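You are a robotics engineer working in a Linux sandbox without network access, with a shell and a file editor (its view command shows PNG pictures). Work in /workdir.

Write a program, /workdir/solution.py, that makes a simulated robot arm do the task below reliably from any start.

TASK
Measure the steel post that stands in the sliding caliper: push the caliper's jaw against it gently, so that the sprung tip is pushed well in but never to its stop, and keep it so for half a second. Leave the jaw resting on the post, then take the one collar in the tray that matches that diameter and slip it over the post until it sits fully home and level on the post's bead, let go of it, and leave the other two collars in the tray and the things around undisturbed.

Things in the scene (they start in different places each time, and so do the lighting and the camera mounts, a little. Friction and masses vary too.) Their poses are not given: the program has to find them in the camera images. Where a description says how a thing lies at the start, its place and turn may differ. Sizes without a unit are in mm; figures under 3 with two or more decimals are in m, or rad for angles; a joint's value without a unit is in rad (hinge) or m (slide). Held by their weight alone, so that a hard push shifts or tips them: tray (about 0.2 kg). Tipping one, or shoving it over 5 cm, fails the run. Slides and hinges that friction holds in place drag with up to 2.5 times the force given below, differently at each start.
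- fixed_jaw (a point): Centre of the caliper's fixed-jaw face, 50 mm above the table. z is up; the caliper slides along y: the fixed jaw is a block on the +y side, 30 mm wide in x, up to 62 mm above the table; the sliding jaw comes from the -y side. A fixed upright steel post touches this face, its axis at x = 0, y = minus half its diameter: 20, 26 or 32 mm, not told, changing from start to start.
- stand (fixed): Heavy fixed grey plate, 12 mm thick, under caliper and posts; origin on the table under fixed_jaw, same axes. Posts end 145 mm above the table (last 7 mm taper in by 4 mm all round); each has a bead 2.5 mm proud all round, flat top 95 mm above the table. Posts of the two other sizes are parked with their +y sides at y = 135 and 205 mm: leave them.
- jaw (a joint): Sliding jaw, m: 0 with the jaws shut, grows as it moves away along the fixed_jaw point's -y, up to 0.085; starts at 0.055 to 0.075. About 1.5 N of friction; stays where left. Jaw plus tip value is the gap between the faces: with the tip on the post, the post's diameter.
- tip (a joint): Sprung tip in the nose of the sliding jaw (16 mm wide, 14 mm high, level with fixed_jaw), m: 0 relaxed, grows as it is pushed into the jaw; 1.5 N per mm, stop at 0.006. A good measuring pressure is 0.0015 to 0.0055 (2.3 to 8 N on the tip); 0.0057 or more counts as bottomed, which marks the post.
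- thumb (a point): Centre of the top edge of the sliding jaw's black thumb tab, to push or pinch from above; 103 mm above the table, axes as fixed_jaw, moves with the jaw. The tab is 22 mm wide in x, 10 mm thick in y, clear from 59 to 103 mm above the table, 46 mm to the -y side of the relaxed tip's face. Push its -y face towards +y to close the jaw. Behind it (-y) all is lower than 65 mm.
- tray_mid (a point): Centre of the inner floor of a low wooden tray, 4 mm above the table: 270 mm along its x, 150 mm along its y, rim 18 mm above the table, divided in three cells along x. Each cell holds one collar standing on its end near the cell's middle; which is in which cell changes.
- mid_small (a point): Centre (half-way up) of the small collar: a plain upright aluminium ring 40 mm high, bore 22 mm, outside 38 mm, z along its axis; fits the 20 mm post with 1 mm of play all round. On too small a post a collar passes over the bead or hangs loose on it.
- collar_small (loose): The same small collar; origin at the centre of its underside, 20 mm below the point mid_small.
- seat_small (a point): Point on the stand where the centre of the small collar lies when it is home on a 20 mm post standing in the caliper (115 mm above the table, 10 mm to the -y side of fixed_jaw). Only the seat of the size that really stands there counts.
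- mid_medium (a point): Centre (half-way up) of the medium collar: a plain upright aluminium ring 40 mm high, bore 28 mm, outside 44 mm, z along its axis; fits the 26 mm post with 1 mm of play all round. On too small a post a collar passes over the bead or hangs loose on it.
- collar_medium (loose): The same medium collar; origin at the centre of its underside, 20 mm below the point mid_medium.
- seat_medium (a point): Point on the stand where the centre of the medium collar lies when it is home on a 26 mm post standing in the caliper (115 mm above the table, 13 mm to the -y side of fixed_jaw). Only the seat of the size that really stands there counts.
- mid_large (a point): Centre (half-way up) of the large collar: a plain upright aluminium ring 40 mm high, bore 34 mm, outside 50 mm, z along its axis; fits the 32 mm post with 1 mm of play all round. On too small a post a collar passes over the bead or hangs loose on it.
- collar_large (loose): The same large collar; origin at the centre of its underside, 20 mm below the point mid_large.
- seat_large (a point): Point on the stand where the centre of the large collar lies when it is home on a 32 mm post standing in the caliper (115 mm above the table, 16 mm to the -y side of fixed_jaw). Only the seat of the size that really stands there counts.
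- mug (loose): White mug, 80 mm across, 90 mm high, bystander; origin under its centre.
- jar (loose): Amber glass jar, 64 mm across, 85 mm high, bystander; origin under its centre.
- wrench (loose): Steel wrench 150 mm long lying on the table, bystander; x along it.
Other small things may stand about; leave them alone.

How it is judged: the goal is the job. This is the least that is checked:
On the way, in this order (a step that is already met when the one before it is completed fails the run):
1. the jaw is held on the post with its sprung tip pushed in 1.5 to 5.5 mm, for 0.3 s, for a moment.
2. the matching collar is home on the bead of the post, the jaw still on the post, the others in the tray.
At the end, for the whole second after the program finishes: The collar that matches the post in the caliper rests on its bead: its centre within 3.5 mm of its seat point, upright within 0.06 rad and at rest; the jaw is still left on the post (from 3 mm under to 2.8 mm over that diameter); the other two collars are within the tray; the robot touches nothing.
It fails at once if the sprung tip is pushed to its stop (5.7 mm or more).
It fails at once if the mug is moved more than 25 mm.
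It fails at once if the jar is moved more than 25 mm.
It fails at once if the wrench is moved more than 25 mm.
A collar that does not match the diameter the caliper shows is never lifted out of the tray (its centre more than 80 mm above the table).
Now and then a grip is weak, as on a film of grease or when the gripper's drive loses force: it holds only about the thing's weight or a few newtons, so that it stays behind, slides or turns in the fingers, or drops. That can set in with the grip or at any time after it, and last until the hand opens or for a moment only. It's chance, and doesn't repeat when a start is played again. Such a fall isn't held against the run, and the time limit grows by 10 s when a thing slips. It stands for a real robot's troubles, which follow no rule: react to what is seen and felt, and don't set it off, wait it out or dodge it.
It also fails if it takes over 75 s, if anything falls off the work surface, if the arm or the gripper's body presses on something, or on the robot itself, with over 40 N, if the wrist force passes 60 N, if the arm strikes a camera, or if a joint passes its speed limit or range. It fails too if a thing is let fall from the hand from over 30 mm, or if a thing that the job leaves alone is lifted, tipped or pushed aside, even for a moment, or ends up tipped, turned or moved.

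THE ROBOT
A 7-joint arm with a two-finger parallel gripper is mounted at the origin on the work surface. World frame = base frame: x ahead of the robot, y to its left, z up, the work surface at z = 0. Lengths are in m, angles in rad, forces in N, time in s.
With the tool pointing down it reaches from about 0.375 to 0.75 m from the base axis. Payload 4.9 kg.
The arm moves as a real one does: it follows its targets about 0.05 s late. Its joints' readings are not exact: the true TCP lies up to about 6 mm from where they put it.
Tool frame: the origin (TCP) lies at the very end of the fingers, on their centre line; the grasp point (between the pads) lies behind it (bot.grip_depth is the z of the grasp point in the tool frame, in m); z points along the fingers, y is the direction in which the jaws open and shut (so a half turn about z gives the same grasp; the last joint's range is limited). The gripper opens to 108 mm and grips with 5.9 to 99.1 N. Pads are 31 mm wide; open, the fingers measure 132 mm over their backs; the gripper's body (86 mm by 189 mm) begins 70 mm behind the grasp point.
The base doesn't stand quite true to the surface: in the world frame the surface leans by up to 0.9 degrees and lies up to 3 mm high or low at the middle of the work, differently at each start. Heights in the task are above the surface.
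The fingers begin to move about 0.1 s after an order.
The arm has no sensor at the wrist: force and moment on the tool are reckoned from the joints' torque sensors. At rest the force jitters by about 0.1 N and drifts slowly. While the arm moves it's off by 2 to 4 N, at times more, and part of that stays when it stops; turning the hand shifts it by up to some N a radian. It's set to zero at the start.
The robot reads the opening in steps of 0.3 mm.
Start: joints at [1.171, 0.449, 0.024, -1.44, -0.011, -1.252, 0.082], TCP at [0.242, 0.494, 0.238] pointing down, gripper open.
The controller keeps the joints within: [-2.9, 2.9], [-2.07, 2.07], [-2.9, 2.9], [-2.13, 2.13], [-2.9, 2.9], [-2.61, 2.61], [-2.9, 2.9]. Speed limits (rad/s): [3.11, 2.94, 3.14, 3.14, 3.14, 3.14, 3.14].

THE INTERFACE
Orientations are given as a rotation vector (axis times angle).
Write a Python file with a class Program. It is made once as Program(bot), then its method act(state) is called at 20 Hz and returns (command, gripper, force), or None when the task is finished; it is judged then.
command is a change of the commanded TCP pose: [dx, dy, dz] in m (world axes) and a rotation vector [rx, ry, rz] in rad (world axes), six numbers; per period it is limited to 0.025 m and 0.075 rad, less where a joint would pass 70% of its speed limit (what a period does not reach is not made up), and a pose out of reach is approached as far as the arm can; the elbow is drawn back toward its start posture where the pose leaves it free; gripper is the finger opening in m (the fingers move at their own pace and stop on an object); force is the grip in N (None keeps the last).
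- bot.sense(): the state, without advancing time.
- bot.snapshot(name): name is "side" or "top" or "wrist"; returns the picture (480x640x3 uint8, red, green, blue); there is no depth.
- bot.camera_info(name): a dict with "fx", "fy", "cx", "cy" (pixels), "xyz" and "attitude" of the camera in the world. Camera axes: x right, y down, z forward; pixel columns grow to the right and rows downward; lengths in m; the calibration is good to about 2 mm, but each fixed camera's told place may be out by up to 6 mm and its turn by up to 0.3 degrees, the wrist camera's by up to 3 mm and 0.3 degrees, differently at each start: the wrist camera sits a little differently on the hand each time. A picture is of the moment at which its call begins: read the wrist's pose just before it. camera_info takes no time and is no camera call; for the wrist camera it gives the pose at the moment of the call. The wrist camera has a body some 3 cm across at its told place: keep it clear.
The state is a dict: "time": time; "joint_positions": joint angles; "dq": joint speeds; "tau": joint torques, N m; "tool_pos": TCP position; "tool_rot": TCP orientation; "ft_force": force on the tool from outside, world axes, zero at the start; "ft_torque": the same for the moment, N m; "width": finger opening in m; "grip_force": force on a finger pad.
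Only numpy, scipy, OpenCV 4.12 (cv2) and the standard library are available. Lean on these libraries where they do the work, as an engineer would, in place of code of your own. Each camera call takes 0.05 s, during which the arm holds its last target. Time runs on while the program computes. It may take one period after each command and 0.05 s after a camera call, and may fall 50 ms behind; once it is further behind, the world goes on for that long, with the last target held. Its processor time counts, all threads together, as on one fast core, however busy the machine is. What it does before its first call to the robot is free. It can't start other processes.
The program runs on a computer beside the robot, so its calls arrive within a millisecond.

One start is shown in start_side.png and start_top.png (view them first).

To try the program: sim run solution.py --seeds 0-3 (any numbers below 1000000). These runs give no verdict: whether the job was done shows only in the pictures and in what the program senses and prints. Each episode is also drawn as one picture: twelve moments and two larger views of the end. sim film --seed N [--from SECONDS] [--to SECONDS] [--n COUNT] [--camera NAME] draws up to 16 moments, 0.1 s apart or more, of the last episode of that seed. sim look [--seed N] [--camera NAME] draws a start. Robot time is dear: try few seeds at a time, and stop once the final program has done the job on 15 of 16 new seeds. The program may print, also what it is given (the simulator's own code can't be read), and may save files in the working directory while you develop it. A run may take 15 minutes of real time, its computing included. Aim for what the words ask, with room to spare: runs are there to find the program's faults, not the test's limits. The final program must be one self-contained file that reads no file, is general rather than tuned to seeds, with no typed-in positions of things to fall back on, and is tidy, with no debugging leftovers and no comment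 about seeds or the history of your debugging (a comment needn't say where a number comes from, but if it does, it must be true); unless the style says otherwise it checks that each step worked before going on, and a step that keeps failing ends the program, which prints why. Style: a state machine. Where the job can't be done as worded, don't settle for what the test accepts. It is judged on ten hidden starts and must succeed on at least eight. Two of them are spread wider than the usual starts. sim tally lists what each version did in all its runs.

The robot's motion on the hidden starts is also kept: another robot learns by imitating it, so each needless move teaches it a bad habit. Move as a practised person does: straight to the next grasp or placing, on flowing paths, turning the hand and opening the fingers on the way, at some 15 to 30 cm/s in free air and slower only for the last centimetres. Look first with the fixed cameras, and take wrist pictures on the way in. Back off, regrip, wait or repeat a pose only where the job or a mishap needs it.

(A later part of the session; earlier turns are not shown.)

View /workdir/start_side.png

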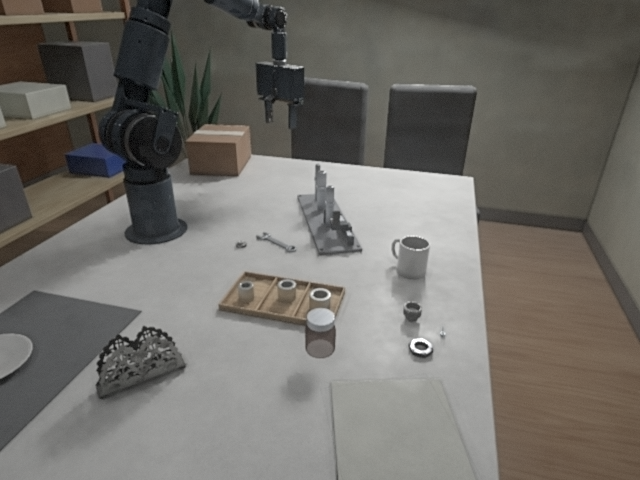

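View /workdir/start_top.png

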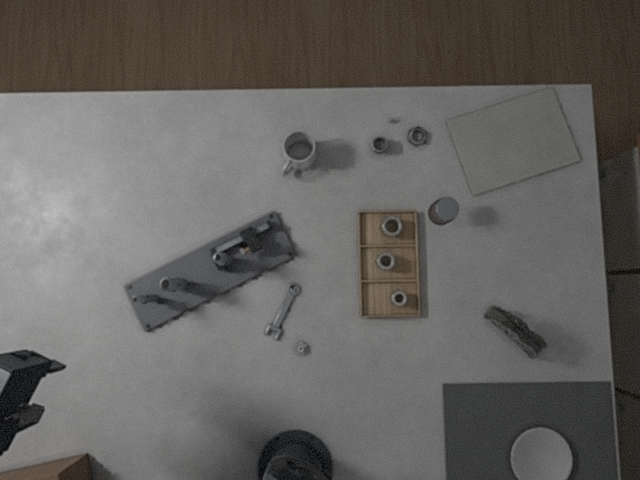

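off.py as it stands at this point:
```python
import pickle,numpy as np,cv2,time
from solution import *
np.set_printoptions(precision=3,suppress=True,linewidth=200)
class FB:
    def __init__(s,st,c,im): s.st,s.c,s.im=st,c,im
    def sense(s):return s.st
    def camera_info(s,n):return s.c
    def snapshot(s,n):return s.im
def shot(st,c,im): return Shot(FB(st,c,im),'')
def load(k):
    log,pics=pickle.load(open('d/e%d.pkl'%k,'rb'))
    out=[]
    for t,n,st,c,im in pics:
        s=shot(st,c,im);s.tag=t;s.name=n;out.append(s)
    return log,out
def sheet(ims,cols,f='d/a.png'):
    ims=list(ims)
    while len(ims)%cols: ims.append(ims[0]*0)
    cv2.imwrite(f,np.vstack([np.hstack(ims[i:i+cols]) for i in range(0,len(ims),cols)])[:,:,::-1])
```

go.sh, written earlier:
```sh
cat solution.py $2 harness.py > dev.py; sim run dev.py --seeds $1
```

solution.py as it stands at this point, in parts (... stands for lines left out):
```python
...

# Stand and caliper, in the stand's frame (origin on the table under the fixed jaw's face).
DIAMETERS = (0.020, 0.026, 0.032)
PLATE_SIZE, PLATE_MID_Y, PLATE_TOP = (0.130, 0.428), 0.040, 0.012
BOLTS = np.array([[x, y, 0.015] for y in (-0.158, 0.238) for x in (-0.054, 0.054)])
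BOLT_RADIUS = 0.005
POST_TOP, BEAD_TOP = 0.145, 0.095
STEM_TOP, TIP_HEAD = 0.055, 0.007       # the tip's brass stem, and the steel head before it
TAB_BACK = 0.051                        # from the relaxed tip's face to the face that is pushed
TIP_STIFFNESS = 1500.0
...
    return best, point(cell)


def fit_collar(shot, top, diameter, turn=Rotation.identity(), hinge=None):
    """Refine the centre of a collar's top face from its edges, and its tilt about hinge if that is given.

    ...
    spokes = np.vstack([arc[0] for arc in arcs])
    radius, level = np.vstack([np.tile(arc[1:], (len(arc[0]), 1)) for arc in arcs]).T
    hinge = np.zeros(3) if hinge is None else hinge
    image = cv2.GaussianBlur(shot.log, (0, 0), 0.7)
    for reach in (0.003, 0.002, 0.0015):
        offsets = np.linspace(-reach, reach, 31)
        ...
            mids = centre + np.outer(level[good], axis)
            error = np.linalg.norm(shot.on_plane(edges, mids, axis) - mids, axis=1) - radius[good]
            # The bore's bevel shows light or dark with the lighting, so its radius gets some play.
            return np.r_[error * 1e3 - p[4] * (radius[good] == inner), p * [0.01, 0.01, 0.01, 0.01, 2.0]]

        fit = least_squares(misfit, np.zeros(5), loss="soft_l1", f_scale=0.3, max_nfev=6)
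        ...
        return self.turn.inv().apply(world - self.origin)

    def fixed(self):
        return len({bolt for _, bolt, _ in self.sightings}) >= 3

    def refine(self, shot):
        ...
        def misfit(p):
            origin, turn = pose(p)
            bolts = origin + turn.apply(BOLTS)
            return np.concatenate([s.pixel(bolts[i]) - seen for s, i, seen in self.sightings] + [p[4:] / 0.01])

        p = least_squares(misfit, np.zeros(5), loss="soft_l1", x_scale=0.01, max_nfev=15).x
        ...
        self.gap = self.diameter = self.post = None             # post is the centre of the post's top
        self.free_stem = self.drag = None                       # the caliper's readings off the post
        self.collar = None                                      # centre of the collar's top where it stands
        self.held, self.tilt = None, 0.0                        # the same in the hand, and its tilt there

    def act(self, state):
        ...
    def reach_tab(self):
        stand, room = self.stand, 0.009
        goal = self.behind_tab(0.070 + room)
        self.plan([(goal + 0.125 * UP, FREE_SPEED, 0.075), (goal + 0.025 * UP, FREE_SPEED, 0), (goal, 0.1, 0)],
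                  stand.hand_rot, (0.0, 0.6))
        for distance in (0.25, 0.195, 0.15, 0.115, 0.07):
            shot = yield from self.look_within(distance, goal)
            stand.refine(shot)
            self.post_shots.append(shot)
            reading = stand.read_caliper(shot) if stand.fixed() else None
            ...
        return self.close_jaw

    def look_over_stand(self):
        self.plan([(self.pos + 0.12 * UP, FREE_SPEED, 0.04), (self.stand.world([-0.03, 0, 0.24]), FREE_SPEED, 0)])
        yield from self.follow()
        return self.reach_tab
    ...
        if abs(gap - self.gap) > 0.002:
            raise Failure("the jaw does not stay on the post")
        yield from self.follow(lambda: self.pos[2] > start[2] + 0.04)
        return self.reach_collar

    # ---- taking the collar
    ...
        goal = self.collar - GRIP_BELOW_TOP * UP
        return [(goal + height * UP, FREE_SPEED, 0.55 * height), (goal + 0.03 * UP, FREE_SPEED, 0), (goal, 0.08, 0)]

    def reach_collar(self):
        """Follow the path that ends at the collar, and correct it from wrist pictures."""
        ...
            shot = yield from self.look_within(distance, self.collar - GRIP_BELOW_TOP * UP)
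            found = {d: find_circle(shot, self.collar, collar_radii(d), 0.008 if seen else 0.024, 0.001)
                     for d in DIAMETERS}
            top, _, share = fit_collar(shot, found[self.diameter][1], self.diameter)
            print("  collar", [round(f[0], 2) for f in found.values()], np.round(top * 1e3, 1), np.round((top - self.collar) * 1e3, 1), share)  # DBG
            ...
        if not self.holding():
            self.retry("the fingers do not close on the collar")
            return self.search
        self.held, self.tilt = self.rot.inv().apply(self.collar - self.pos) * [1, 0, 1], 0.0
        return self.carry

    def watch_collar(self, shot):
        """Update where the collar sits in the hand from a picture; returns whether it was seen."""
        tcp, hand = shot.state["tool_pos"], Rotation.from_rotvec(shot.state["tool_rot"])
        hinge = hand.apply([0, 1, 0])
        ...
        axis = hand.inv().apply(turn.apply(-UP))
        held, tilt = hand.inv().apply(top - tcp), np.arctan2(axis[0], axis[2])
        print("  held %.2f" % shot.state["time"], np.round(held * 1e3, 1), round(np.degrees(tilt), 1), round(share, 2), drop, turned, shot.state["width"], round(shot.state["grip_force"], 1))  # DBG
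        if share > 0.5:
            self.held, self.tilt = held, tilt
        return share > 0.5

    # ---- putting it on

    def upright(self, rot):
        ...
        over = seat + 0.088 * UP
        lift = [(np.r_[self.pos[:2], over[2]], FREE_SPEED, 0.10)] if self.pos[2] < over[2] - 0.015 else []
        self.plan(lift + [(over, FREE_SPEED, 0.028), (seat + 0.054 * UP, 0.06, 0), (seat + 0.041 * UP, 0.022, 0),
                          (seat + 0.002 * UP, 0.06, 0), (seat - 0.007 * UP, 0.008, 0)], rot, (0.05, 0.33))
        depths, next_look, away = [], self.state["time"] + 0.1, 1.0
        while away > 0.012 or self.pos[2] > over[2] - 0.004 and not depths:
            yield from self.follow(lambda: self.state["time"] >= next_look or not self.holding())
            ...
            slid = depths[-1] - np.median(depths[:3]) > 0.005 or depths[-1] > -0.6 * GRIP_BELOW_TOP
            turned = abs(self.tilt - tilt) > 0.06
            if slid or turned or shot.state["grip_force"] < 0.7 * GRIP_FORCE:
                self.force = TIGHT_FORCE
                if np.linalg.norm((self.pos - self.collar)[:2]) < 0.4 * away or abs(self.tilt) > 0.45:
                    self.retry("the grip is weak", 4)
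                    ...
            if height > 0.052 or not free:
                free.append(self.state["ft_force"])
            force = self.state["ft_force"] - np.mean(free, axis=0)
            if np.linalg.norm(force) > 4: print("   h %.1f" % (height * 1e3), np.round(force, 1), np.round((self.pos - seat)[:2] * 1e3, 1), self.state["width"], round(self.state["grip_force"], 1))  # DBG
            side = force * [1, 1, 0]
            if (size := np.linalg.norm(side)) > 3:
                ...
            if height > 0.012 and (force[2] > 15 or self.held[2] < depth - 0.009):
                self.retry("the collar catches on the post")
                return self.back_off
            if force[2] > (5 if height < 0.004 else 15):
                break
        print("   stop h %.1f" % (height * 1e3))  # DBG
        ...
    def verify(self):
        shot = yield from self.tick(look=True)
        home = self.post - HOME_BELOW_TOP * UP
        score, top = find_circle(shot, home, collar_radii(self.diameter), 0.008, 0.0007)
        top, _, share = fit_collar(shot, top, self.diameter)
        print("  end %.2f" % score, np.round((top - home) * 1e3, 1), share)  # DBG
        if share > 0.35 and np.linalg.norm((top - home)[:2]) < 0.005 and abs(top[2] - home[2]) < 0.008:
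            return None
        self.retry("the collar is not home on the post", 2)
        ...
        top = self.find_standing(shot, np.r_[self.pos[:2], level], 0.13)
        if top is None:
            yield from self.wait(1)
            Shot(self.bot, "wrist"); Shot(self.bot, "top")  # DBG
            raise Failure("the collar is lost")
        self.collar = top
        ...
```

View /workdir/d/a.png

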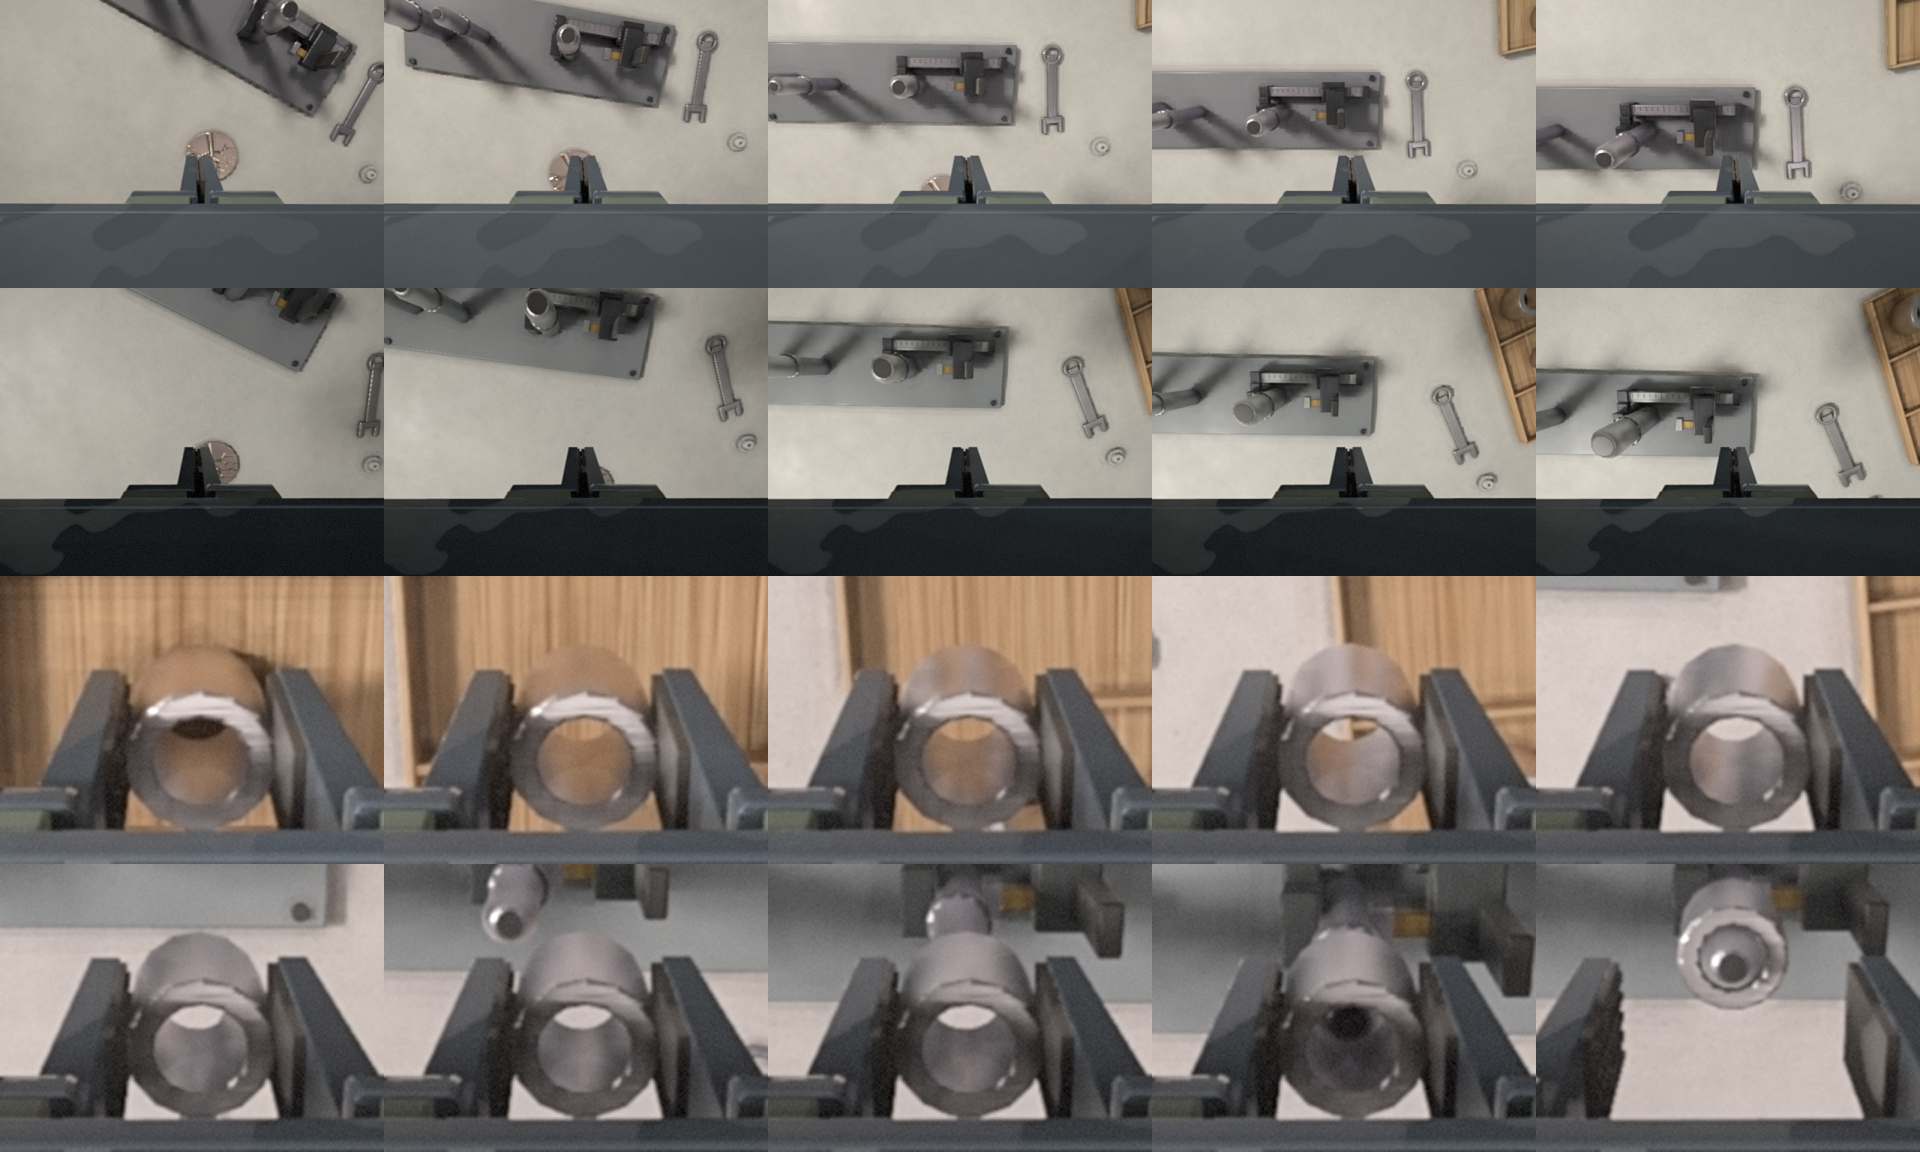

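```bash
cd /workdir; cat > t3.py <<'E'
from off import *
import solution,io,contextlib,sys
src=open('solution.py').read()
DS={2:.02,3:.032,4:.032,5:.032,6:.02,7:.026,8:.032,9:.032}
data=[]
for k,D in DS.items():
  log,S=load(k)
  with contextlib.redirect_stdout(io.StringIO()): st=Stand(S[0])
  for s in [s for s in S if s.tag=='reach_tab']: st.refine(s)
  g=[x for t,x,p in log if t=='carry'][0];r=[x for t,x,p in log if t=='release'][0]
  data.append((k,D,S,st,g,st.world([0,-D/2,.135])[2]-r['tool_pos'][2]))
for name,rep in (('log',[]),('lin',[("cv2.GaussianBlur(shot.log, (0, 0), 0.7)","cv2.GaussianBlur(np.float32(shot.rgb), (0, 0), 0.7)")]),
   ('lin+tilt',[("cv2.GaussianBlur(shot.log, (0, 0), 0.7)","cv2.GaussianBlur(np.float32(shot.rgb), (0, 0), 0.7)"),("0.01, 2.0]","0.01, 6.0]")]),
   ('log+tilt',[("0.01, 2.0]","0.01, 6.0]")])):
  t=src
  for a,b in rep: assert a in t; t=t.replace(a,b)
  G={};exec(t,G);fc=G['fit_collar'];print(name)
  for k,D,S,st,g,h in data:
    o={'reach_collar':[],'carry':[],'verify':[]};tl=[]
    for s in S:
      tag='verify' if s.tag=='release' else s.tag
      if tag not in o: continue
      tcp=s.state['tool_pos'];zt=g['tool_pos'][2]+h
      c={'reach_collar':np.r_[g['tool_pos'][:2],zt],'carry':tcp+h*UP,'verify':st.world([0,-D/2,.135])}[tag]
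      sc,c=find_circle(s,c,collar_radii(D),.008,.0007);hg=Rotation.from_rotvec(s.state['tool_rot']).apply([0,1,0])
      p,tu,sh=fc(s,c,D,hinge=hg if tag=='carry' else None);o[tag].append((p[2]-c[2])*1e3)
      if tag=='carry':tl.append(np.degrees(tu.as_rotvec()@hg))
    print('  ',k,D,'tray %.1f hand %.1f +- %.1f tilt %.1f +- %.1f end %.1f'%(np.mean(o['reach_collar']),np.mean(o['carry']),np.std(o['carry']),np.mean(tl),np.std(tl),o['verify'][0]))
E
python3 t3.py
```

```text
log
   2 0.02 tray -4.4 hand 0.3 +- 0.7 tilt -1.4 +- 0.5 end -0.7
   3 0.032 tray -1.4 hand -0.3 +- 0.4 tilt 0.7 +- 0.5 end 1.1
   4 0.032 tray -5.7 hand -1.6 +- 0.5 tilt 0.9 +- 0.5 end 0.1
   5 0.032 tray -0.6 hand -0.5 +- 0.5 tilt -0.8 +- 0.2 end -1.7
   6 0.02 tray 1.1 hand 4.0 +- 1.3 tilt -0.8 +- 0.7 end 6.9
   7 0.026 tray -0.8 hand -2.0 +- 1.2 tilt 0.5 +- 1.0 end 1.6
   8 0.032 tray -2.3 hand 0.2 +- 0.3 tilt 0.5 +- 0.2 end -0.1
   9 0.032 tray -0.7 hand 0.1 +- 0.6 tilt -0.3 +- 0.3 end 0.4
lin
   2 0.02 tray -4.4 hand -0.0 +- 0.7 tilt -1.2 +- 0.5 end -2.1
   3 0.032 tray -3.1 hand -0.3 +- 0.4 tilt 0.7 +- 0.4 end 1.2
   4 0.032 tray -7.2 hand -1.8 +- 0.3 tilt 1.0 +- 0.5 end -0.3
   5 0.032 tray -2.8 hand -0.7 +- 0.7 tilt -0.7 +- 0.2 end -2.0
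   6 0.02 tray -0.3 hand 4.0 +- 1.2 tilt -0.7 +- 0.6 end 6.9
   7 0.026 tray -2.4 hand -2.2 +- 1.2 tilt 0.5 +- 1.0 end 1.2
   8 0.032 tray -3.6 hand 0.1 +- 0.3 tilt 0.5 +- 0.2 end -0.3
   9 0.032 tray -2.8 hand -0.1 +- 0.4 tilt -0.3 +- 0.3 end 0.7
lin+tilt
   2 0.02 tray -3.9 hand 0.2 +- 0.7 tilt -1.3 +- 0.4 end -1.4
   3 0.032 tray -3.0 hand -0.1 +- 0.3 tilt 0.6 +- 0.4 end 1.3
   4 0.032 tray -6.4 hand -1.6 +- 0.4 tilt 0.9 +- 0.5 end 0.4
   5 0.032 tray -2.5 hand -0.5 +- 0.6 tilt -0.8 +- 0.2 end -1.7
   6 0.02 tray 0.1 hand 4.1 +- 1.3 tilt -0.8 +- 0.6 end 7.3
   7 0.026 tray -2.5 hand -1.8 +- 1.1 tilt 0.4 +- 1.1 end 1.7
   8 0.032 tray -3.0 hand 0.2 +- 0.4 tilt 0.5 +- 0.1 end 0.3
   9 0.032 tray -2.5 hand -0.0 +- 0.5 tilt -0.3 +- 0.3 end 0.5
log+tilt
   2 0.02 tray -4.6 hand 0.3 +- 0.6 tilt -1.5 +- 0.4 end -0.2
   3 0.032 tray -3.1 hand -0.1 +- 0.4 tilt 0.6 +- 0.4 end 1.2
   4 0.032 tray -5.4 hand -1.3 +- 0.7 tilt 0.8 +- 0.6 end 0.5
   5 0.032 tray -0.9 hand -0.5 +- 0.4 tilt -0.8 +- 0.2 end -1.1
   6 0.02 tray 1.0 hand 4.1 +- 1.3 tilt -0.8 +- 0.7 end 7.8
   7 0.026 tray -1.4 hand -1.4 +- 1.1 tilt 0.3 +- 1.0 end 1.9
   8 0.032 tray -2.9 hand 0.2 +- 0.3 tilt 0.5 +- 0.2 end 0.3
   9 0.032 tray -1.3 hand 0.2 +- 0.6 tilt -0.3 +- 0.3 end 0.5
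```

```bash
cd /workdir; cat > t4.py <<'E'
from off import *
import io,contextlib
DS={1:.026,2:.02,3:.032,4:.032,5:.032,6:.02,7:.026,8:.032,9:.032}
ims=[]
for k,D in DS.items():
  log,S=load(k)
  with contextlib.redirect_stdout(io.StringIO()): st=Stand(S[0])
  A=[s for s in S if s.tag=='reach_tab']
  for s in A: st.refine(s)
  print(k,D,len(st.sightings),st.origin*1e3,np.degrees(st.turn.as_rotvec()))
  if k==6:
    for s,i,u in st.sightings: print('    ',round(s.state['time'],2),i,st.local(s.on_plane(u,st.world(BOLTS[i])))*1e3-BOLTS[i]*1e3)
  B=A+[s for s in S if s.tag=='carry' and np.linalg.norm((s.state['tool_pos']-st.origin)[:2])<.2 and s.clear_of_hand(st.world([0,-D/2,.145]),.035)]
  sg=[st.sight_post(s,D) for s in B if s.clear_of_hand(st.world([0,-D/2,.145]),.01)];g=st.world([0,-D/2,.145])
  r=least_squares(lambda p:np.concatenate([s.pixel(g+p)-u for sc,s,u in sg if sc>.4]),np.zeros(3),loss='soft_l1',x_scale=.001)
  print('   post free',r.x*1e3,np.round(r.fun,1))
  for y in (.135,.205):
    b=max(((np.median([find_circle(s,st.world([0,y-d/2,.145]),[post_top_radius(d)],.006,.0004)[0] for s in A[:3]]),d) for d in DIAMETERS))
    d=b[1];g=st.world([0,y-d/2,.145])
    print('   parked',y,d,[ (round(float(f[0]),2),np.round(st.turn.inv().apply(f[1]-g)[:2]*1e3,1).tolist()) for f in [find_circle(s,g,[post_top_radius(d)],.008,.0004) for s in A if s.clear_of_hand(g,.01)]])
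  if k in(6,):
   for P in BOLTS:
    for s in A:
     c=st.world(P);v,_=s.plan(s.rgb,c,(.044,.044),.0002,st.turn);v=cv2.convertScaleAbs(v,alpha=1.3)
     for a in np.arange(0,6.28,.3): cv2.circle(v,(int(110+25*np.cos(a)),int(110+25*np.sin(a))),1,(0,255,0),-1)
     ims.append(v)
sheet(ims,5)
E
python3 t4.py
```

View /workdir/d/a.png

```text
1 0.026 12 [480.86  235.801   7.754] [0.273 0.    0.206]
   post free [-1.058  0.028  0.751] [ 0.1  2.2  0.5  1.1  0.4  0.5  0.1 -0.1 -0.2 -0.5 -0.4 -1.  -0.7 -0.4 -0.2 -0.3]
   parked 0.135 0.032 [(0.81, [0.5, 0.5]), (0.7, [0.0, 0.5]), (0.47, [-1.2, 0.6]), (0.55, [-1.5, 1.9])]
   parked 0.205 0.02 [(0.49, [0.7, 2.0])]
2 0.02 14 [499.688 122.182   3.976] [ 0.066  0.007 12.967]
   post free [ 1.439  1.297 -0.539] [-0.1  1.   0.   0.1 -0.1 -0.2  0.1 -0.3 -0.3  0.  -0.1 -0.5  0.5  0. ]
   parked 0.135 0.032 [(0.76, [2.3, 0.9]), (0.81, [2.2, 0.6]), (0.84, [2.1, -0.1])]
   parked 0.205 0.026 [(0.81, [2.3, 0.7]), (0.85, [2.2, 0.2])]
3 0.032 10 [484.098 221.087   3.912] [0.026 0.001 5.916]
   post free [-1.078  0.2    1.512] [-0.1  0.2  0.  -0.1  0.2 -0.4 -0.4 -0.1 -0.7  0.5  1.4 -0.2]
   parked 0.135 0.02 [(0.57, [-0.5, -0.4]), (0.68, [-1.5, 0.3]), (0.71, [-2.0, 0.3])]
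   parked 0.205 0.026 [(0.67, [-0.7, 0.4]), (0.67, [-1.6, 0.6])]
4 0.032 12 [510.331 192.24    1.661] [-0.217 -0.058 29.783]
   post free [-2.817 -0.381 -0.668] [ 0.   0.8 -0.2 -0.3  0.  -0.4  0.1 -0.2  0.2  0.  -0.4 -0.1  0.2  0.2]
   parked 0.135 0.02 [(0.82, [-2.4, 0.8]), (0.81, [-2.5, 0.6]), (0.8, [-2.6, 0.3])]
   parked 0.205 0.026 [(0.81, [-2.2, 0.7]), (0.82, [-2.4, 0.2])]
5 0.032 8 [653.067 221.325   7.502] [0.146 0.002 1.634]
   post free [ 1.1    1.894 -1.482] [ 0.2  0.4  0.1 -0.   0.1 -0.2  0.1 -0.2 -0.5  0.2]
   parked 0.135 0.02 [(0.84, [1.5, 1.1]), (0.78, [1.5, 0.4])]
   parked 0.205 0.032 []
6 0.02 8 [595.414 197.001   0.952] [-0.241 -0.015  6.923]
     1.64 0 [-0.354  0.616  0.003]
     1.64 1 [1.487 0.939 0.004]
     1.94 0 [-0.71  -0.182 -0.001]
     1.94 1 [0.596 0.208 0.001]
     1.94 2 [-0.43   0.384  0.002]
     1.94 3 [ 0.282 -0.67  -0.003]
     2.19 0 [-1.074 -0.51  -0.002]
     2.19 1 [ 0.141 -0.51  -0.002]
   post free [0.299 1.405 0.491] [ 0.1  2.7  0.3  1.3  0.1 -0.2 -0.2 -0.5 -0.  -0.6 -1.  -0.7  0.  -0.2  0.3  0.2]
   parked 0.135 0.032 [(0.76, [2.3, 2.0]), (0.53, [1.8, 1.6]), (0.5, [0.4, 3.0])]
   parked 0.205 0.026 [(0.69, [2.3, 2.1]), (0.59, [1.4, 3.0])]
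7 0.026 20 [511.664 259.721   5.086] [  0.533  -0.095 -20.28 ]
   post free [-0.331  1.218 -0.786] [ 0.3  1.6  0.1  0.2 -0.2 -0.1 -0.3 -0.3  0.2 -0.4  0.1 -0.3  0.2 -0.2 -0.2  0.2 -0.2 -0.1]
   parked 0.135 0.02 [(0.62, [-0.7, 1.1]), (0.72, [-1.1, 1.1]), (0.75, [-1.0, 1.0]), (0.75, [-0.9, 0.4])]
   parked 0.205 0.032 [(0.82, [-0.8, 0.9]), (0.83, [-0.7, 0.7])]
8 0.032 20 [591.967 278.764   9.036] [  0.694  -0.146 -23.813]
   post free [-0.403  1.467  1.098] [ 1.   0.1 -0.   0.2  0.1  1.4 -0.  -0.7  0.7  0.2  0.4  0.3 -0.3  0.4 -1.2  0.   0.2 -0.7 -1.5 -0.7]
   parked 0.135 0.02 [(0.29, [-2.9, -4.3]), (0.28, [-3.4, -4.1]), (0.26, [0.5, 1.5])]
   parked 0.205 0.032 [(0.37, [-0.2, 2.1]), (0.38, [0.1, 1.5])]
9 0.032 10 [555.275 230.273   2.443] [-0.383  0.031 -9.323]
   post free [0.412 1.361 0.879] [ 0.  -0.2  0.2  0.3 -0.   0.1 -0.7  0.4 -1.1  0.4  0.4 -0.8  1.8 -0.4]
   parked 0.135 0.02 [(0.74, [1.2, 1.0]), (0.69, [0.6, 0.6])]
   parked 0.205 0.032 []
```

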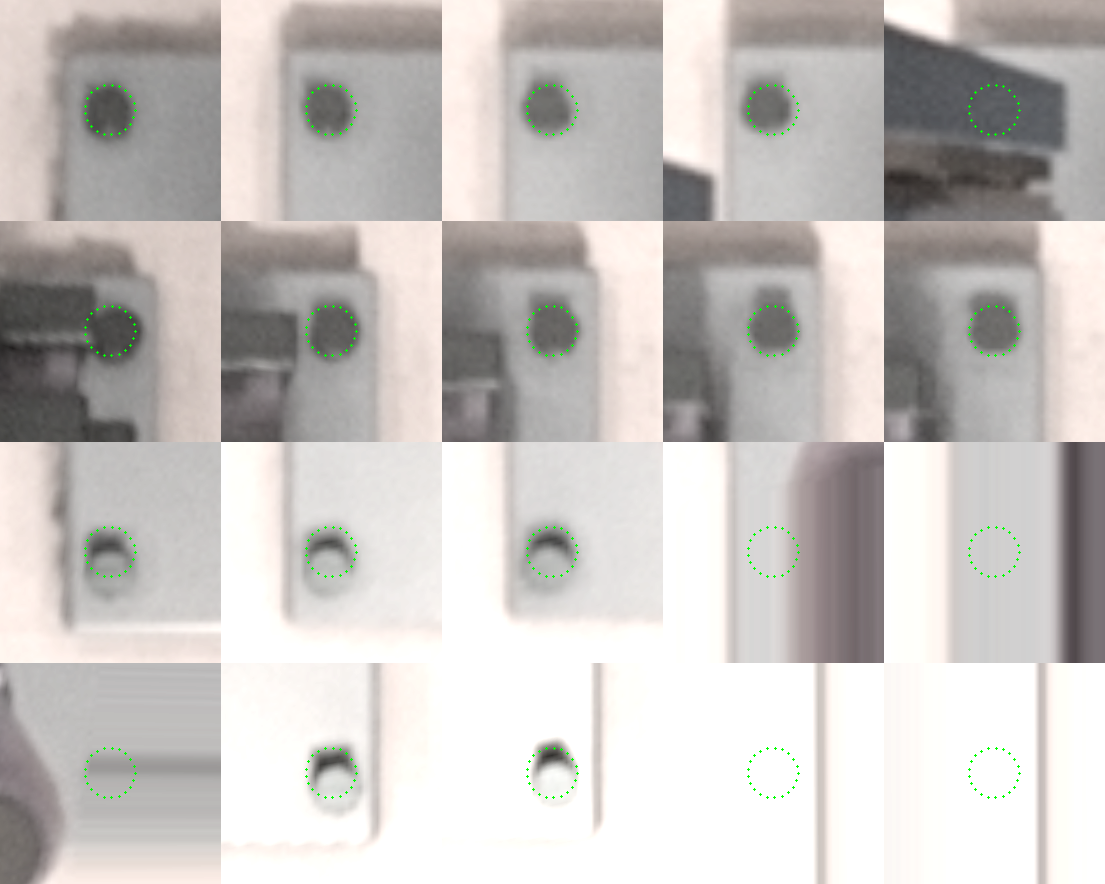

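```bash
cd /workdir; python3 - <<'E'
s=open('solution.py').read()
def rep(a,b):
    global s
    assert a in s,a
    s=s.replace(a,b)
rep("for y in (-0.158, 0.238) for x in (-0.054, 0.054)","for y in (-0.159, 0.237) for x in (-0.0542, 0.0542)")
rep("(0.130, 0.428), 0.040,","(0.130, 0.428), 0.039,")
rep("0.055, 0.007 ","0.055, 0.008 ")
rep("return len({bolt for _, bolt, _ in self.sightings}) >= 3","return len(self.sightings) >= 4")
rep("+ [p[4:] / 0.01])","+ [[p[4] / 0.01]])")
a=s.index("        self.plan([(goal + 0.125 * UP, FREE_SPEED, 0.075)");b=s.index("            stand.refine(shot)")
s=s[:a]+'''        self.plan([(stand.world([-0.02, -0.045, 0.225]), FREE_SPEED, 0.09), (goal + 0.075 * UP, FREE_SPEED, 0.035),
                   (goal + 0.02 * UP, FREE_SPEED, 0), (goal, 0.1, 0)], stand.hand_rot, (0.0, 0.55))
        for distance in (0.27, 0.22, 0.18, 0.14, 0.09):
            shot = yield from self.look_within(distance, goal)
'''+s[b:]
rep("stand.world([-0.03, 0, 0.24])","stand.world([-0.12, 0.03, 0.24])")
rep("(seat + 0.002 * UP, 0.06, 0), (seat - 0.007 * UP, 0.008, 0)]","(seat + 0.006 * UP, 0.06, 0), (seat - 0.007 * UP, 0.011, 0)]")
rep("if force[2] > (5 if height < 0.004 else 15):","if force[2] > (5 if height < 0.007 else 15):")
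# in-hand averaging
rep('''        """Update where the collar sits in the hand from a picture; returns whether it was seen."""''','''        """Update where the collar sits in the hand from a picture; returns whether it has moved there."""''')
a=s.index("        if share > 0.5:\n            self.held, self.tilt = held, tilt");b=s.index("    # ---- putting it on")
s=s[:a]+'''        if share < 0.45:
            self.retry("the collar cannot be made out in the hand", 12)
            return False
        # Depth is the least certain part of a fit, so a move is told from what lies across the line of sight.
        sight = hand.inv().apply(top - shot.eye)
        across = np.linalg.norm(np.cross(held - self.held, sight / np.linalg.norm(sight)))
        moved = (across > (0.002 if self.fits else 0.005) or abs(held[2] - self.held[2]) > 0.012
                 or abs(tilt - self.tilt) > 0.09)
        self.fits = ([] if moved else self.fits) + [np.r_[held, tilt]]
        *self.held, self.tilt = np.median(self.fits, axis=0)
        self.held = np.array(self.held)
        return moved

'''+s[b:]
rep('''        *self.held, self.tilt = np.median(self.fits, axis=0)
        self.held = np.array(self.held)
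''','''        middle = np.median(self.fits, axis=0)
        self.held, self.tilt = middle[:3], middle[3]
''')
rep("self.held, self.tilt = self.rot.inv().apply(self.collar - self.pos) * [1, 0, 1], 0.0","self.held, self.tilt, self.fits = self.rot.inv().apply(self.collar - self.pos) * [1, 0, 1], 0.0, []")
rep("self.held, self.tilt = None, 0.0                        #","self.held, self.tilt, self.fits = None, 0.0, []         #")
a=s.index("        depths, next_look, away");b=s.index("                self.force = TIGHT_FORCE")
s=s[:a]+'''        next_look, away = self.state["time"] + 0.1, 1.0
        while away > 0.012:
            yield from self.follow(lambda: self.state["time"] >= next_look or not self.holding())
            if not self.holding():
                return self.lost
            shot = yield from self.tick(look=True)
            moved = self.watch_collar(shot)
            away, next_look = np.linalg.norm((self.pos - seat)[:2]), self.state["time"] + 0.25
            turned = abs(self.tilt - tilt) > 0.06
            if moved or shot.state["grip_force"] < 0.7 * GRIP_FORCE:
'''+s[b:]
rep("np.linalg.norm((top - home)[:2]) < 0.005 and abs(top[2] - home[2]) < 0.008:","np.linalg.norm(centre - home) < 0.0035 and abs(top[2] - home[2]) < 0.012:")
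rep('''        score, top = find_circle(shot, home, collar_radii(self.diameter), 0.008, 0.0007)
        top, _, share = fit_collar(shot, top, self.diameter)
        print("  end %.2f" % score, np.round((top - home) * 1e3, 1), share)''','''        score, centre = find_circle(shot, home, collar_radii(self.diameter), 0.008, 0.0007)
        top, _, share = fit_collar(shot, centre, self.diameter)
        centre = shot.on_plane(shot.pixel(top), home)
        print("  end %.2f" % score, np.round((top - home) * 1e3, 1), np.round((centre - home) * 1e3, 1), share)''')
rep('''            Shot(self.bot, "wrist"); Shot(self.bot, "top")  # DBG''','''            self.plan([(np.r_[self.pos[:2] - [.05, 0], .24], .2, 0)]); yield from self.follow()  # DBG
            Shot(self.bot, "wrist"); Shot(self.bot, "top"); Shot(self.bot, "side")  # DBG''')
rep("if np.linalg.norm(force) > 4: print","if np.linalg.norm(force) > 8: print")
open('solution.py','w').write(s)
E
cat > hook_drop.py <<'E'

_H={}
def HOOK(p,st,out):
    if p.tag=='carry' and 't0' not in _H:
        _H['t0']=st['time']+0.1+np.random.default_rng(int(abs(p.stand.origin[0])*100)).uniform(0,2.2); print('DROP planned',_H['t0']-st['time'])
    if 't0' in _H and _H['t0']<st['time']<_H['t0']+.35:
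        if 'p' not in _H: _H['p']=1; print('DROP at',st['tool_pos'])
        return out[0],collar_width(p.diameter)+.001,out[2]
    return out
E
sh go.sh 10-15 hook_drop.py > o.txt; grep -v "stand score\|brass\|  tray\|   t " o.txt
```

```text
seed 10: ran (15.81 s, 0.26 s of it while the program computed)
  peaks (forces smoothed over 0.04 s; joint_speed as a share of its limit): {'wrist_N': 9.36, 'joint_speed': 0.26}
  printed:
    0.00 survey
      stand [0.67527446 0.14210175 0.        ] -0.28797932657906433 tray [ 0.50961462 -0.14734018  0.        ] -0.11487665204305841
    0.00 reach_tab
       0 [675.3 142.1   0. ] -0.288 0.0
       4 [674.1 136.9   2.4] -0.289 [58.3 14.9]
       8 [674.1 136.9   2.8] -0.289 [58.1 14.6]
       12 [673.9 136.8   2.9] -0.289 [57.1 15.7]
       14 [673.8 136.6   2.9] -0.289 [57.1 15.1]
    4.61 close_jaw
    6.16 press
    The caliper shows 31.9 mm with the tip 2.9 mm in.
      raw 0.030925864532589935 {0.032: np.float64(0.7549701929092407)}
      post at [  0.67311141 -15.23459398 144.9048753 ]
    7.16 leave_jaw
    7.96 reach_collar
      collar [0.67, 0.7, 0.8] [ 590.5 -186.5   43.3] [-2.6 -3.2 -0.7] 0.75
      collar [0.64, 0.67, 0.78] [ 590.3 -186.3   43. ] [-0.2  0.2 -0.2] 0.8671875
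    9.81 grip
       w 49.1 f 22.0
    10.16 carry
    DROP planned 1.0115292997849554
      held 10.31 [  1.5  -1.7 -25.4] -0.4 0.7 0 0 0.049126 22.0
      held 10.61 [  1.4  -1.5 -24.9] -0.4 0.76 0 0 0.049126 22.0
      held 10.91 [  1.8  -1.5 -25.8] -0.8 0.83 0 0 0.049126 22.0
      held 11.21 [  1.8  -1.5 -25.8] -0.7 0.82 0 0 0.049126 22.0
    DROP at [ 0.60399347 -0.13080943  0.19705023]
      held 11.51 [ -0.2   0.2 -35. ] -3.3 0.42 -0.012 0 0.05104 0.0
    Trying again: the collar cannot be made out in the hand.
      held 11.81 [ -4.    1.3 -17.4] -3.4 0.48 -0.012 0 0.042746 0.0
      post moved [-0.1 -0.1 -0.1] [-0.1 -0.3 -0. ]
    11.81 lost
    Trying again: the collar slipped out of the fingers.
    12.01 search
      standing? 0.38 [781. -42.  42.] 0.2265625
      standing? 0.32 [621. -53.  57.] 0.3515625
      standing? 0.29 [582. -39.  55.] 0.375
      standing? 0.27 [674.  31.  43.] 0.34375
    Stopped in search: the collar is lost.
    saved 10
seed 11: ran (15.41 s, 0.26 s of it while the program computed)
  peaks (forces smoothed over 0.04 s; joint_speed as a share of its limit): {'wrist_N': 11.01, 'joint_speed': 0.23}
  printed:
    0.00 survey
      stand [0.53472887 0.29704854 0.        ] -0.017453292519943295 tray [ 0.56421399 -0.24149594  0.        ] 0.08550528920371181
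    0.00 reach_tab
       2 [534.7 297.    0. ] -0.017 0.0
       6 [545.6 287.8  -3.8] -0.031 [56.1 14.5]
       10 [545.  288.3  -4.6] -0.027 [56.1 14.5]
       14 [544.8 288.6  -4.8] -0.025 [55.9 15.1]
       16 [544.7 289.3  -4.4] -0.025 [55.9 15.3]
    3.76 close_jaw
    5.71 press
    The caliper shows 31.5 mm with the tip 3.0 mm in.
      raw 0.028554803982377086 {0.032: np.float64(0.7467424869537354)}
      post at [ -1.44594917 -16.46509751 145.55838296]
    6.71 leave_jaw
    7.51 reach_collar
      collar [0.66, 0.71, 0.79] [ 571.4 -219.5   41.2] [ 3.  -9.6 -2.8] 0.546875
      collar [0.65, 0.71, 0.79] [ 572.5 -218.6   41.7] [1.1 0.9 0.5] 0.59375
    10.06 grip
       w 49.1 f 22.0
    10.41 carry
    DROP planned 0.589393398278169
      held 10.56 [ -0.1   1.2 -24.3] 0.4 0.67 0 0 0.049126 22.0
      held 10.86 [  0.6   1.5 -25. ] -1.0 0.68 0 0 0.049126 22.0
    DROP at [ 0.57194326 -0.21700159  0.11148017]
      held 11.16 [ -1.7   2.  -18.4] 1.2 0.65 0.01 0 0.050402 0.1
    Trying again: the grip is weak.
    11.31 set_down
    12.06 search
      standing? 0.52 [ 653. -252.   54.] 0.546875
      standing? 0.45 [ 489. -243.   58.] 0.3125
      standing? 0.27 [ 684. -282.   37.] 0.2734375
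      standing? 0.27 [ 496. -254.   38.] 0.3046875
    Stopped in search: the collar is lost.
    saved 11
seed 12: ran (23.57 s, 0.12 s of it while the program computed)
  peaks (forces smoothed over 0.04 s; joint_speed as a share of its limit): {'wrist_N': 42.42, 'joint_speed': 0.34}
  printed:
    0.00 survey
      stand [0.5864594  0.27864559 0.        ] 0.008726646259971648 tray [ 0.44076535 -0.33524655  0.        ] 0.22208188547381869
    0.00 reach_tab
       2 [586.5 278.6   0. ] 0.009 0.0
       6 [588.9 270.6   3.8] 0.005 [72.3 14.8]
       10 [589.1 270.3   3.6] 0.004 [71.9 15.2]
       14 [589.1 270.2   3.5] 0.004 [71.9 15.2]
       14 [589.1 270.2   3.5] 0.004 [72.1 15.2]
    3.57 close_jaw
    6.72 press
    The caliper shows 20.4 mm with the tip 3.3 mm in.
      raw 0.02049423475097864 {0.02: np.float64(0.8262538909912109)}
      post at [ -2.01405541 -10.47642039 144.812044  ]
    7.72 leave_jaw
    8.52 reach_collar
      collar [0.82, 0.58, 0.41] [ 352.8 -327.3   50.7] [-2.4 -7.7  6.7] 0.7734375
      collar [0.83, 0.59, 0.42] [ 352.3 -327.7   49.3] [-0.5 -0.4 -1.4] 0.7734375
    11.62 grip
       w 38.3 f 22.0
    11.97 carry
    DROP planned 0.7798259612457379
      held 12.12 [  1.6  -0.4 -25.4] 3.1 0.67 0 0 0.03828 22.0
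      held 12.42 [  1.9  -0.4 -24.7] -1.1 0.7 0 0 0.03828 22.0
      held 12.72 [  2.3  -0.3 -25.8] -1.0 0.74 0 0 0.03828 22.0
    DROP at [ 0.35957996 -0.30826476  0.17641405]
      held 13.02 [  3.1  -0.4 -27.4] -0.6 0.65 0 0 0.038918 2.5
    Trying again: the grip is weak.
    13.22 set_down
    15.32 search
      standing? 0.8 [ 350. -329.   48.] 0.7265625
    15.57 grip
       w 38.3 f 22.0
    15.92 carry
      held 16.07 [  1.8  -0.3 -26.8] 0.8 0.65 0 0 0.03828 22.0
      held 16.37 [  2.1  -0.3 -26.3] -0.9 0.68 0 0 0.03828 22.0
      held 16.67 [  2.4  -0.2 -27.1] -1.0 0.73 0 0 0.03828 22.0
      held 16.97 [  2.9  -0.3 -27.7] -1.1 0.69 0 0 0.03828 22.0
      held 17.27 [  2.4  -0.1 -26.7] -1.3 0.71 0.01 0 0.03828 22.0
      held 17.57 [  2.3  -0.1 -26.1] -0.9 0.72 0.01 0 0.03828 22.0
      held 17.87 [  2.   -0.1 -25.5] -0.9 0.72 0 0 0.03828 22.0
      held 18.17 [  1.9  -0.1 -25.4] -0.7 0.7 0 0 0.03828 22.0
      held 18.47 [  1.9  -0.1 -25.1] -1.4 0.73 0 0 0.03828 22.0
      held 18.77 [  1.8  -0.2 -25. ] -1.2 0.73 0 0 0.03828 22.0
      post moved [ 0. -0.  0.] [ 0. -0.  0.]
      held 19.07 [  1.9  -0.1 -25.3] -0.7 0.7 0 0 0.03828 22.0
      post moved [ 0.   0.1 -0.1] [0.2 0.2 0. ]
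      held 19.37 [  2.   -0.2 -25.5] -1.0 0.65 0 0 0.03828 22.0
    19.37 insert
      held 20.32 [  1.4  -0.2 -25.3] 1.3 0.65 0.01 0 0.03828 22.0
       h 0.7 [-0.8  0.2 12.3] [1.  0.5] 0.03828 22.0
       stop h 0.7
    21.27 release
    22.17 verify
      end 0.49 [ 0.7 -0.1  0.4] [ 0.5 -0.1  0. ] 0.5546875
    Done: the collar is home on the 20 mm post.
    saved 12
seed 13: ran (24.51 s, 0.11 s of it while the program computed)
  peaks (forces smoothed over 0.04 s; joint_speed as a share of its limit): {'wrist_N': 20.12, 'joint_speed': 0.51}
  printed:
    0.00 survey
      stand [0.59005201 0.23095104 0.        ] -0.5672320068981571 tray [ 0.55120685 -0.19404272  0.        ] 0.2900869189762394
    0.00 reach_tab
       2 [590.1 231.    0. ] -0.567 0.0
       4 [589.9 221.5  11.8] -0.584 [72.4 14.6]
       8 [588.4 219.7   5.9] -0.578 [71.8 15.2]
       12 [588.3 219.3   5.5] -0.577 [71.4 15.4]
       12 [588.3 219.3   5.5] -0.577 [71.9 15.2]
    5.26 close_jaw
    8.61 press
    The caliper shows 20.7 mm with the tip 2.9 mm in.
      raw 0.019754076957702683 {0.02: np.float64(0.7456926703453064)}
      post at [ -0.45935813 -11.75475783 144.9086404 ]
    9.91 leave_jaw
    10.81 reach_collar
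      collar [0.78, 0.55, 0.45] [ 630.  -166.1   45.2] [ -4.7 -10.6   1.2] 0.8046875
      collar [0.77, 0.57, 0.46] [ 629.6 -165.9   43.7] [-0.4  0.1 -1.5] 0.7578125
    13.36 grip
       w 38.3 f 22.0
    13.71 carry
    DROP planned 0.7798259612457379
      held 13.86 [  2.6   1.8 -27.6] -1.0 0.73 0 0 0.03828 22.0
      held 14.16 [  2.2   2.  -26.4] -1.4 0.82 0 0 0.03828 22.0
      held 14.46 [  1.5   2.1 -25.4] -0.3 0.78 0 0 0.03828 22.0
    DROP at [ 0.62887432 -0.1479841   0.17010415]
      held 14.76 [  0.5   2.4 -24.6] 0.9 0.84 0 0 0.038918 3.0
    Trying again: the grip is weak.
    14.96 set_down
    17.06 search
      standing? 0.77 [ 630. -166.   47.] 0.78125
    17.36 grip
       w 38.3 f 22.0
    17.71 carry
      held 17.91 [  0.1   1.9 -22.4] -2.5 0.69 0 0 0.03828 22.0
      held 18.21 [  0.6   1.9 -22.6] -1.2 0.7 0 0 0.03828 22.0
      held 18.51 [ -0.3   2.3 -21.8] -0.1 0.72 0 0 0.03828 22.0
      held 18.81 [ -0.6   2.2 -21.5] 0.0 0.8 0 0 0.03828 22.0
      held 19.11 [  1.    2.1 -24.2] -1.0 0.85 0 0 0.03828 22.0
      held 19.41 [  1.1   2.  -24.6] -0.2 0.92 0 0 0.03828 22.0
      held 19.71 [  0.9   2.1 -24.1] -0.1 0.85 0 0 0.03828 22.0
      held 20.01 [  0.8   2.1 -23.7] -0.7 0.81 0 0 0.03828 22.0
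    20.01 insert
      held 21.21 [  0.8   2.  -24. ] 0.0 0.69 0 0 0.03828 22.0
       stop h 0.2
    22.21 release
    23.11 verify
      end 0.43 [ 2.3 -1.   4.9] [ 0.8 -0.2  0. ] 0.65625
    Done: the collar is home on the 20 mm post.
    saved 13
seed 14: ran (16.11 s, 0.06 s of it while the program computed)
  peaks (forces smoothed over 0.04 s; joint_speed as a share of its limit): {'wrist_N': 8.92, 'joint_speed': 0.22}
  printed:
    0.00 survey
      stand [0.6835356  0.15392227 0.        ] 0.07853981633974483 tray [ 0.59295142 -0.14233151  0.        ] 0.029117981786976888
    0.00 reach_tab
       2 [683.5 153.9   0. ] 0.079 0.0
       6 [687.4 141.8   2.8] 0.071 [74.8 14.5]
       10 [687.4 141.8   2.7] 0.07 [74.3 15.2]
       14 [687.4 141.7   2.5] 0.07 [74.5 14.8]
       14 [687.4 141.7   2.5] 0.07 [74.5 14.9]
    3.76 close_jaw
    6.01 press
    The caliper shows 31.9 mm with the tip 2.8 mm in.
      raw 0.03140291368961336 {0.032: np.float64(0.7697634696960449)}
      post at [ -1.49909635 -16.02771123 144.89506719]
    7.01 leave_jaw
    7.81 reach_collar
      collar [0.63, 0.65, 0.74] [ 683.1 -130.7   45.9] [  0.7 -12.    1.9] 0.859375
      collar [0.63, 0.66, 0.76] [ 681.6 -130.5   42.1] [-1.5  0.2 -3.9] 0.75
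    9.41 grip
       w 50.4 f 22.0
    9.76 carry
    DROP planned 1.1656067946624464
      held 9.91 [  1.7   0.9 -27.9] 0.3 0.73 0 0 0.050402 22.0
      held 10.21 [  2.5   1.  -28.9] -0.7 0.78 0 0 0.050402 22.0
      held 10.51 [  2.4   1.  -28.8] -0.4 0.76 0 0 0.050402 22.0
      held 10.81 [  1.9   1.  -28. ] 0.1 0.7 0 0 0.050402 22.0
    DROP at [ 0.68223263 -0.0338099   0.19816688]
      held 11.11 [  1.9   1.  -28.2] 0.5 0.73 0 0 0.050721 3.5
      post moved [ 0.  -0.1 -0.2] [ 0.2 -0.3  0. ]
      held 11.41 [  1.8   0.9 -28.3] 1.0 0.76 0 0 0.05104 1.2
      held 11.71 [  1.8   1.  -27.9] 0.5 0.78 0 0 0.049764 45.0
    11.71 insert
      held 12.71 [  2.4   0.8 -29. ] 1.6 0.74 0 0 0.049764 44.9
       h -0.9 [-2.2  2.1 13.6] [0.1 0.7] 0.049764 45.0
       stop h -0.9
    13.81 release
    14.71 verify
      end 0.52 [-0.2  0.6 -1. ] [0.1 0.7 0. ] 0.671875
    Done: the collar is home on the 32 mm post.
    saved 14
seed 15: ran (19.01 s, 0.06 s of it while the program computed)
  peaks (forces smoothed over 0.04 s; joint_speed as a share of its limit): {'wrist_N': 8.7, 'joint_speed': 0.32}
  printed:
    0.00 survey
      stand [0.4590613  0.28456791 0.        ] -0.47123889803846897 tray [ 0.49418112 -0.28084848  0.        ] -0.022218619816475993
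    0.00 reach_tab
       2 [459.1 284.6   0. ] -0.471 0.0
       4 [465.3 277.6   4.4] -0.508 [66.3 15.1]
       7 [465.  279.    6.2] -0.496 [66.  15.1]
       9 [465.4 278.2   5.4] -0.494 [64.9 15.4]
       9 [465.4 278.2   5.4] -0.494 [64.3 15.2]
    4.96 close_jaw
    7.31 press
    The caliper shows 25.9 mm with the tip 3.2 mm in.
      raw 0.023765223160386054 {0.026: np.float64(0.7215830087661743)}
      post at [  0.18140729 -12.06699431 145.87988621]
    8.41 leave_jaw
    9.21 reach_collar
      collar [0.67, 0.76, 0.57] [ 580.8 -294.4   49.3] [ 1.7 -7.7  5.3] 0.5625
      collar [0.69, 0.78, 0.61] [ 581.6 -294.9   47.8] [ 0.9 -0.5 -1.5] 0.578125
    12.16 grip
       w 42.7 f 22.0
    12.51 carry
    DROP planned 2.092329408718687
      held 12.66 [ -1.6  -2.5 -19.7] -0.0 0.67 0 0 0.042746 22.0
      held 12.96 [ -1.2  -2.2 -19.4] -1.4 0.71 0 0 0.042746 22.0
      held 13.26 [ -1.4  -2.2 -19.5] -0.9 0.73 0 0 0.042746 22.0
      held 13.56 [ -1.8  -2.1 -18.7] -0.3 0.76 0 0 0.042746 22.0
      held 13.86 [ -3.1  -2.2 -16.9] 0.5 0.8 0 0 0.042746 22.0
      held 14.16 [ -3.1  -2.4 -16.9] 0.4 0.8 0 0 0.042746 22.0
      held 14.46 [ -3.2  -2.2 -16.8] 0.5 0.8 0 0 0.042746 22.0
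    DROP at [0.51162676 0.02596937 0.21153259]
      held 14.76 [ -3.2  -2.6 -14.1] 0.0 0.61 -0.012 0 0.044022 0.0
      held 15.06 [  3.4   5.7 -26.6] -18.7 0.41 -0.012 0 0.044979 0.0
    Trying again: the collar cannot be made out in the hand.
    15.16 lost
    Trying again: the collar slipped out of the fingers.
    15.31 search
      standing? 0.37 [450.  60.  20.] 0.3984375
      standing? 0.33 [414. 169.  36.] 0.4296875
      standing? 0.24 [422. 263.  55.] 0.3828125
      standing? 0.22 [466. 208.  59.] 0.34375
    Stopped in search: the collar is lost.
    saved 15
seed 10 drawn, picture: /workdir/pics/film_28_10.png
seed 11 drawn, picture: /workdir/pics/film_28_11.png
seed 12 drawn, picture: /workdir/pics/film_28_12.png
seed 13 drawn, picture: /workdir/pics/film_28_13.png
seed 14 drawn, picture: /workdir/pics/film_28_14.png
seed 15 drawn, picture: /workdir/pics/film_28_15.png
6 run
```

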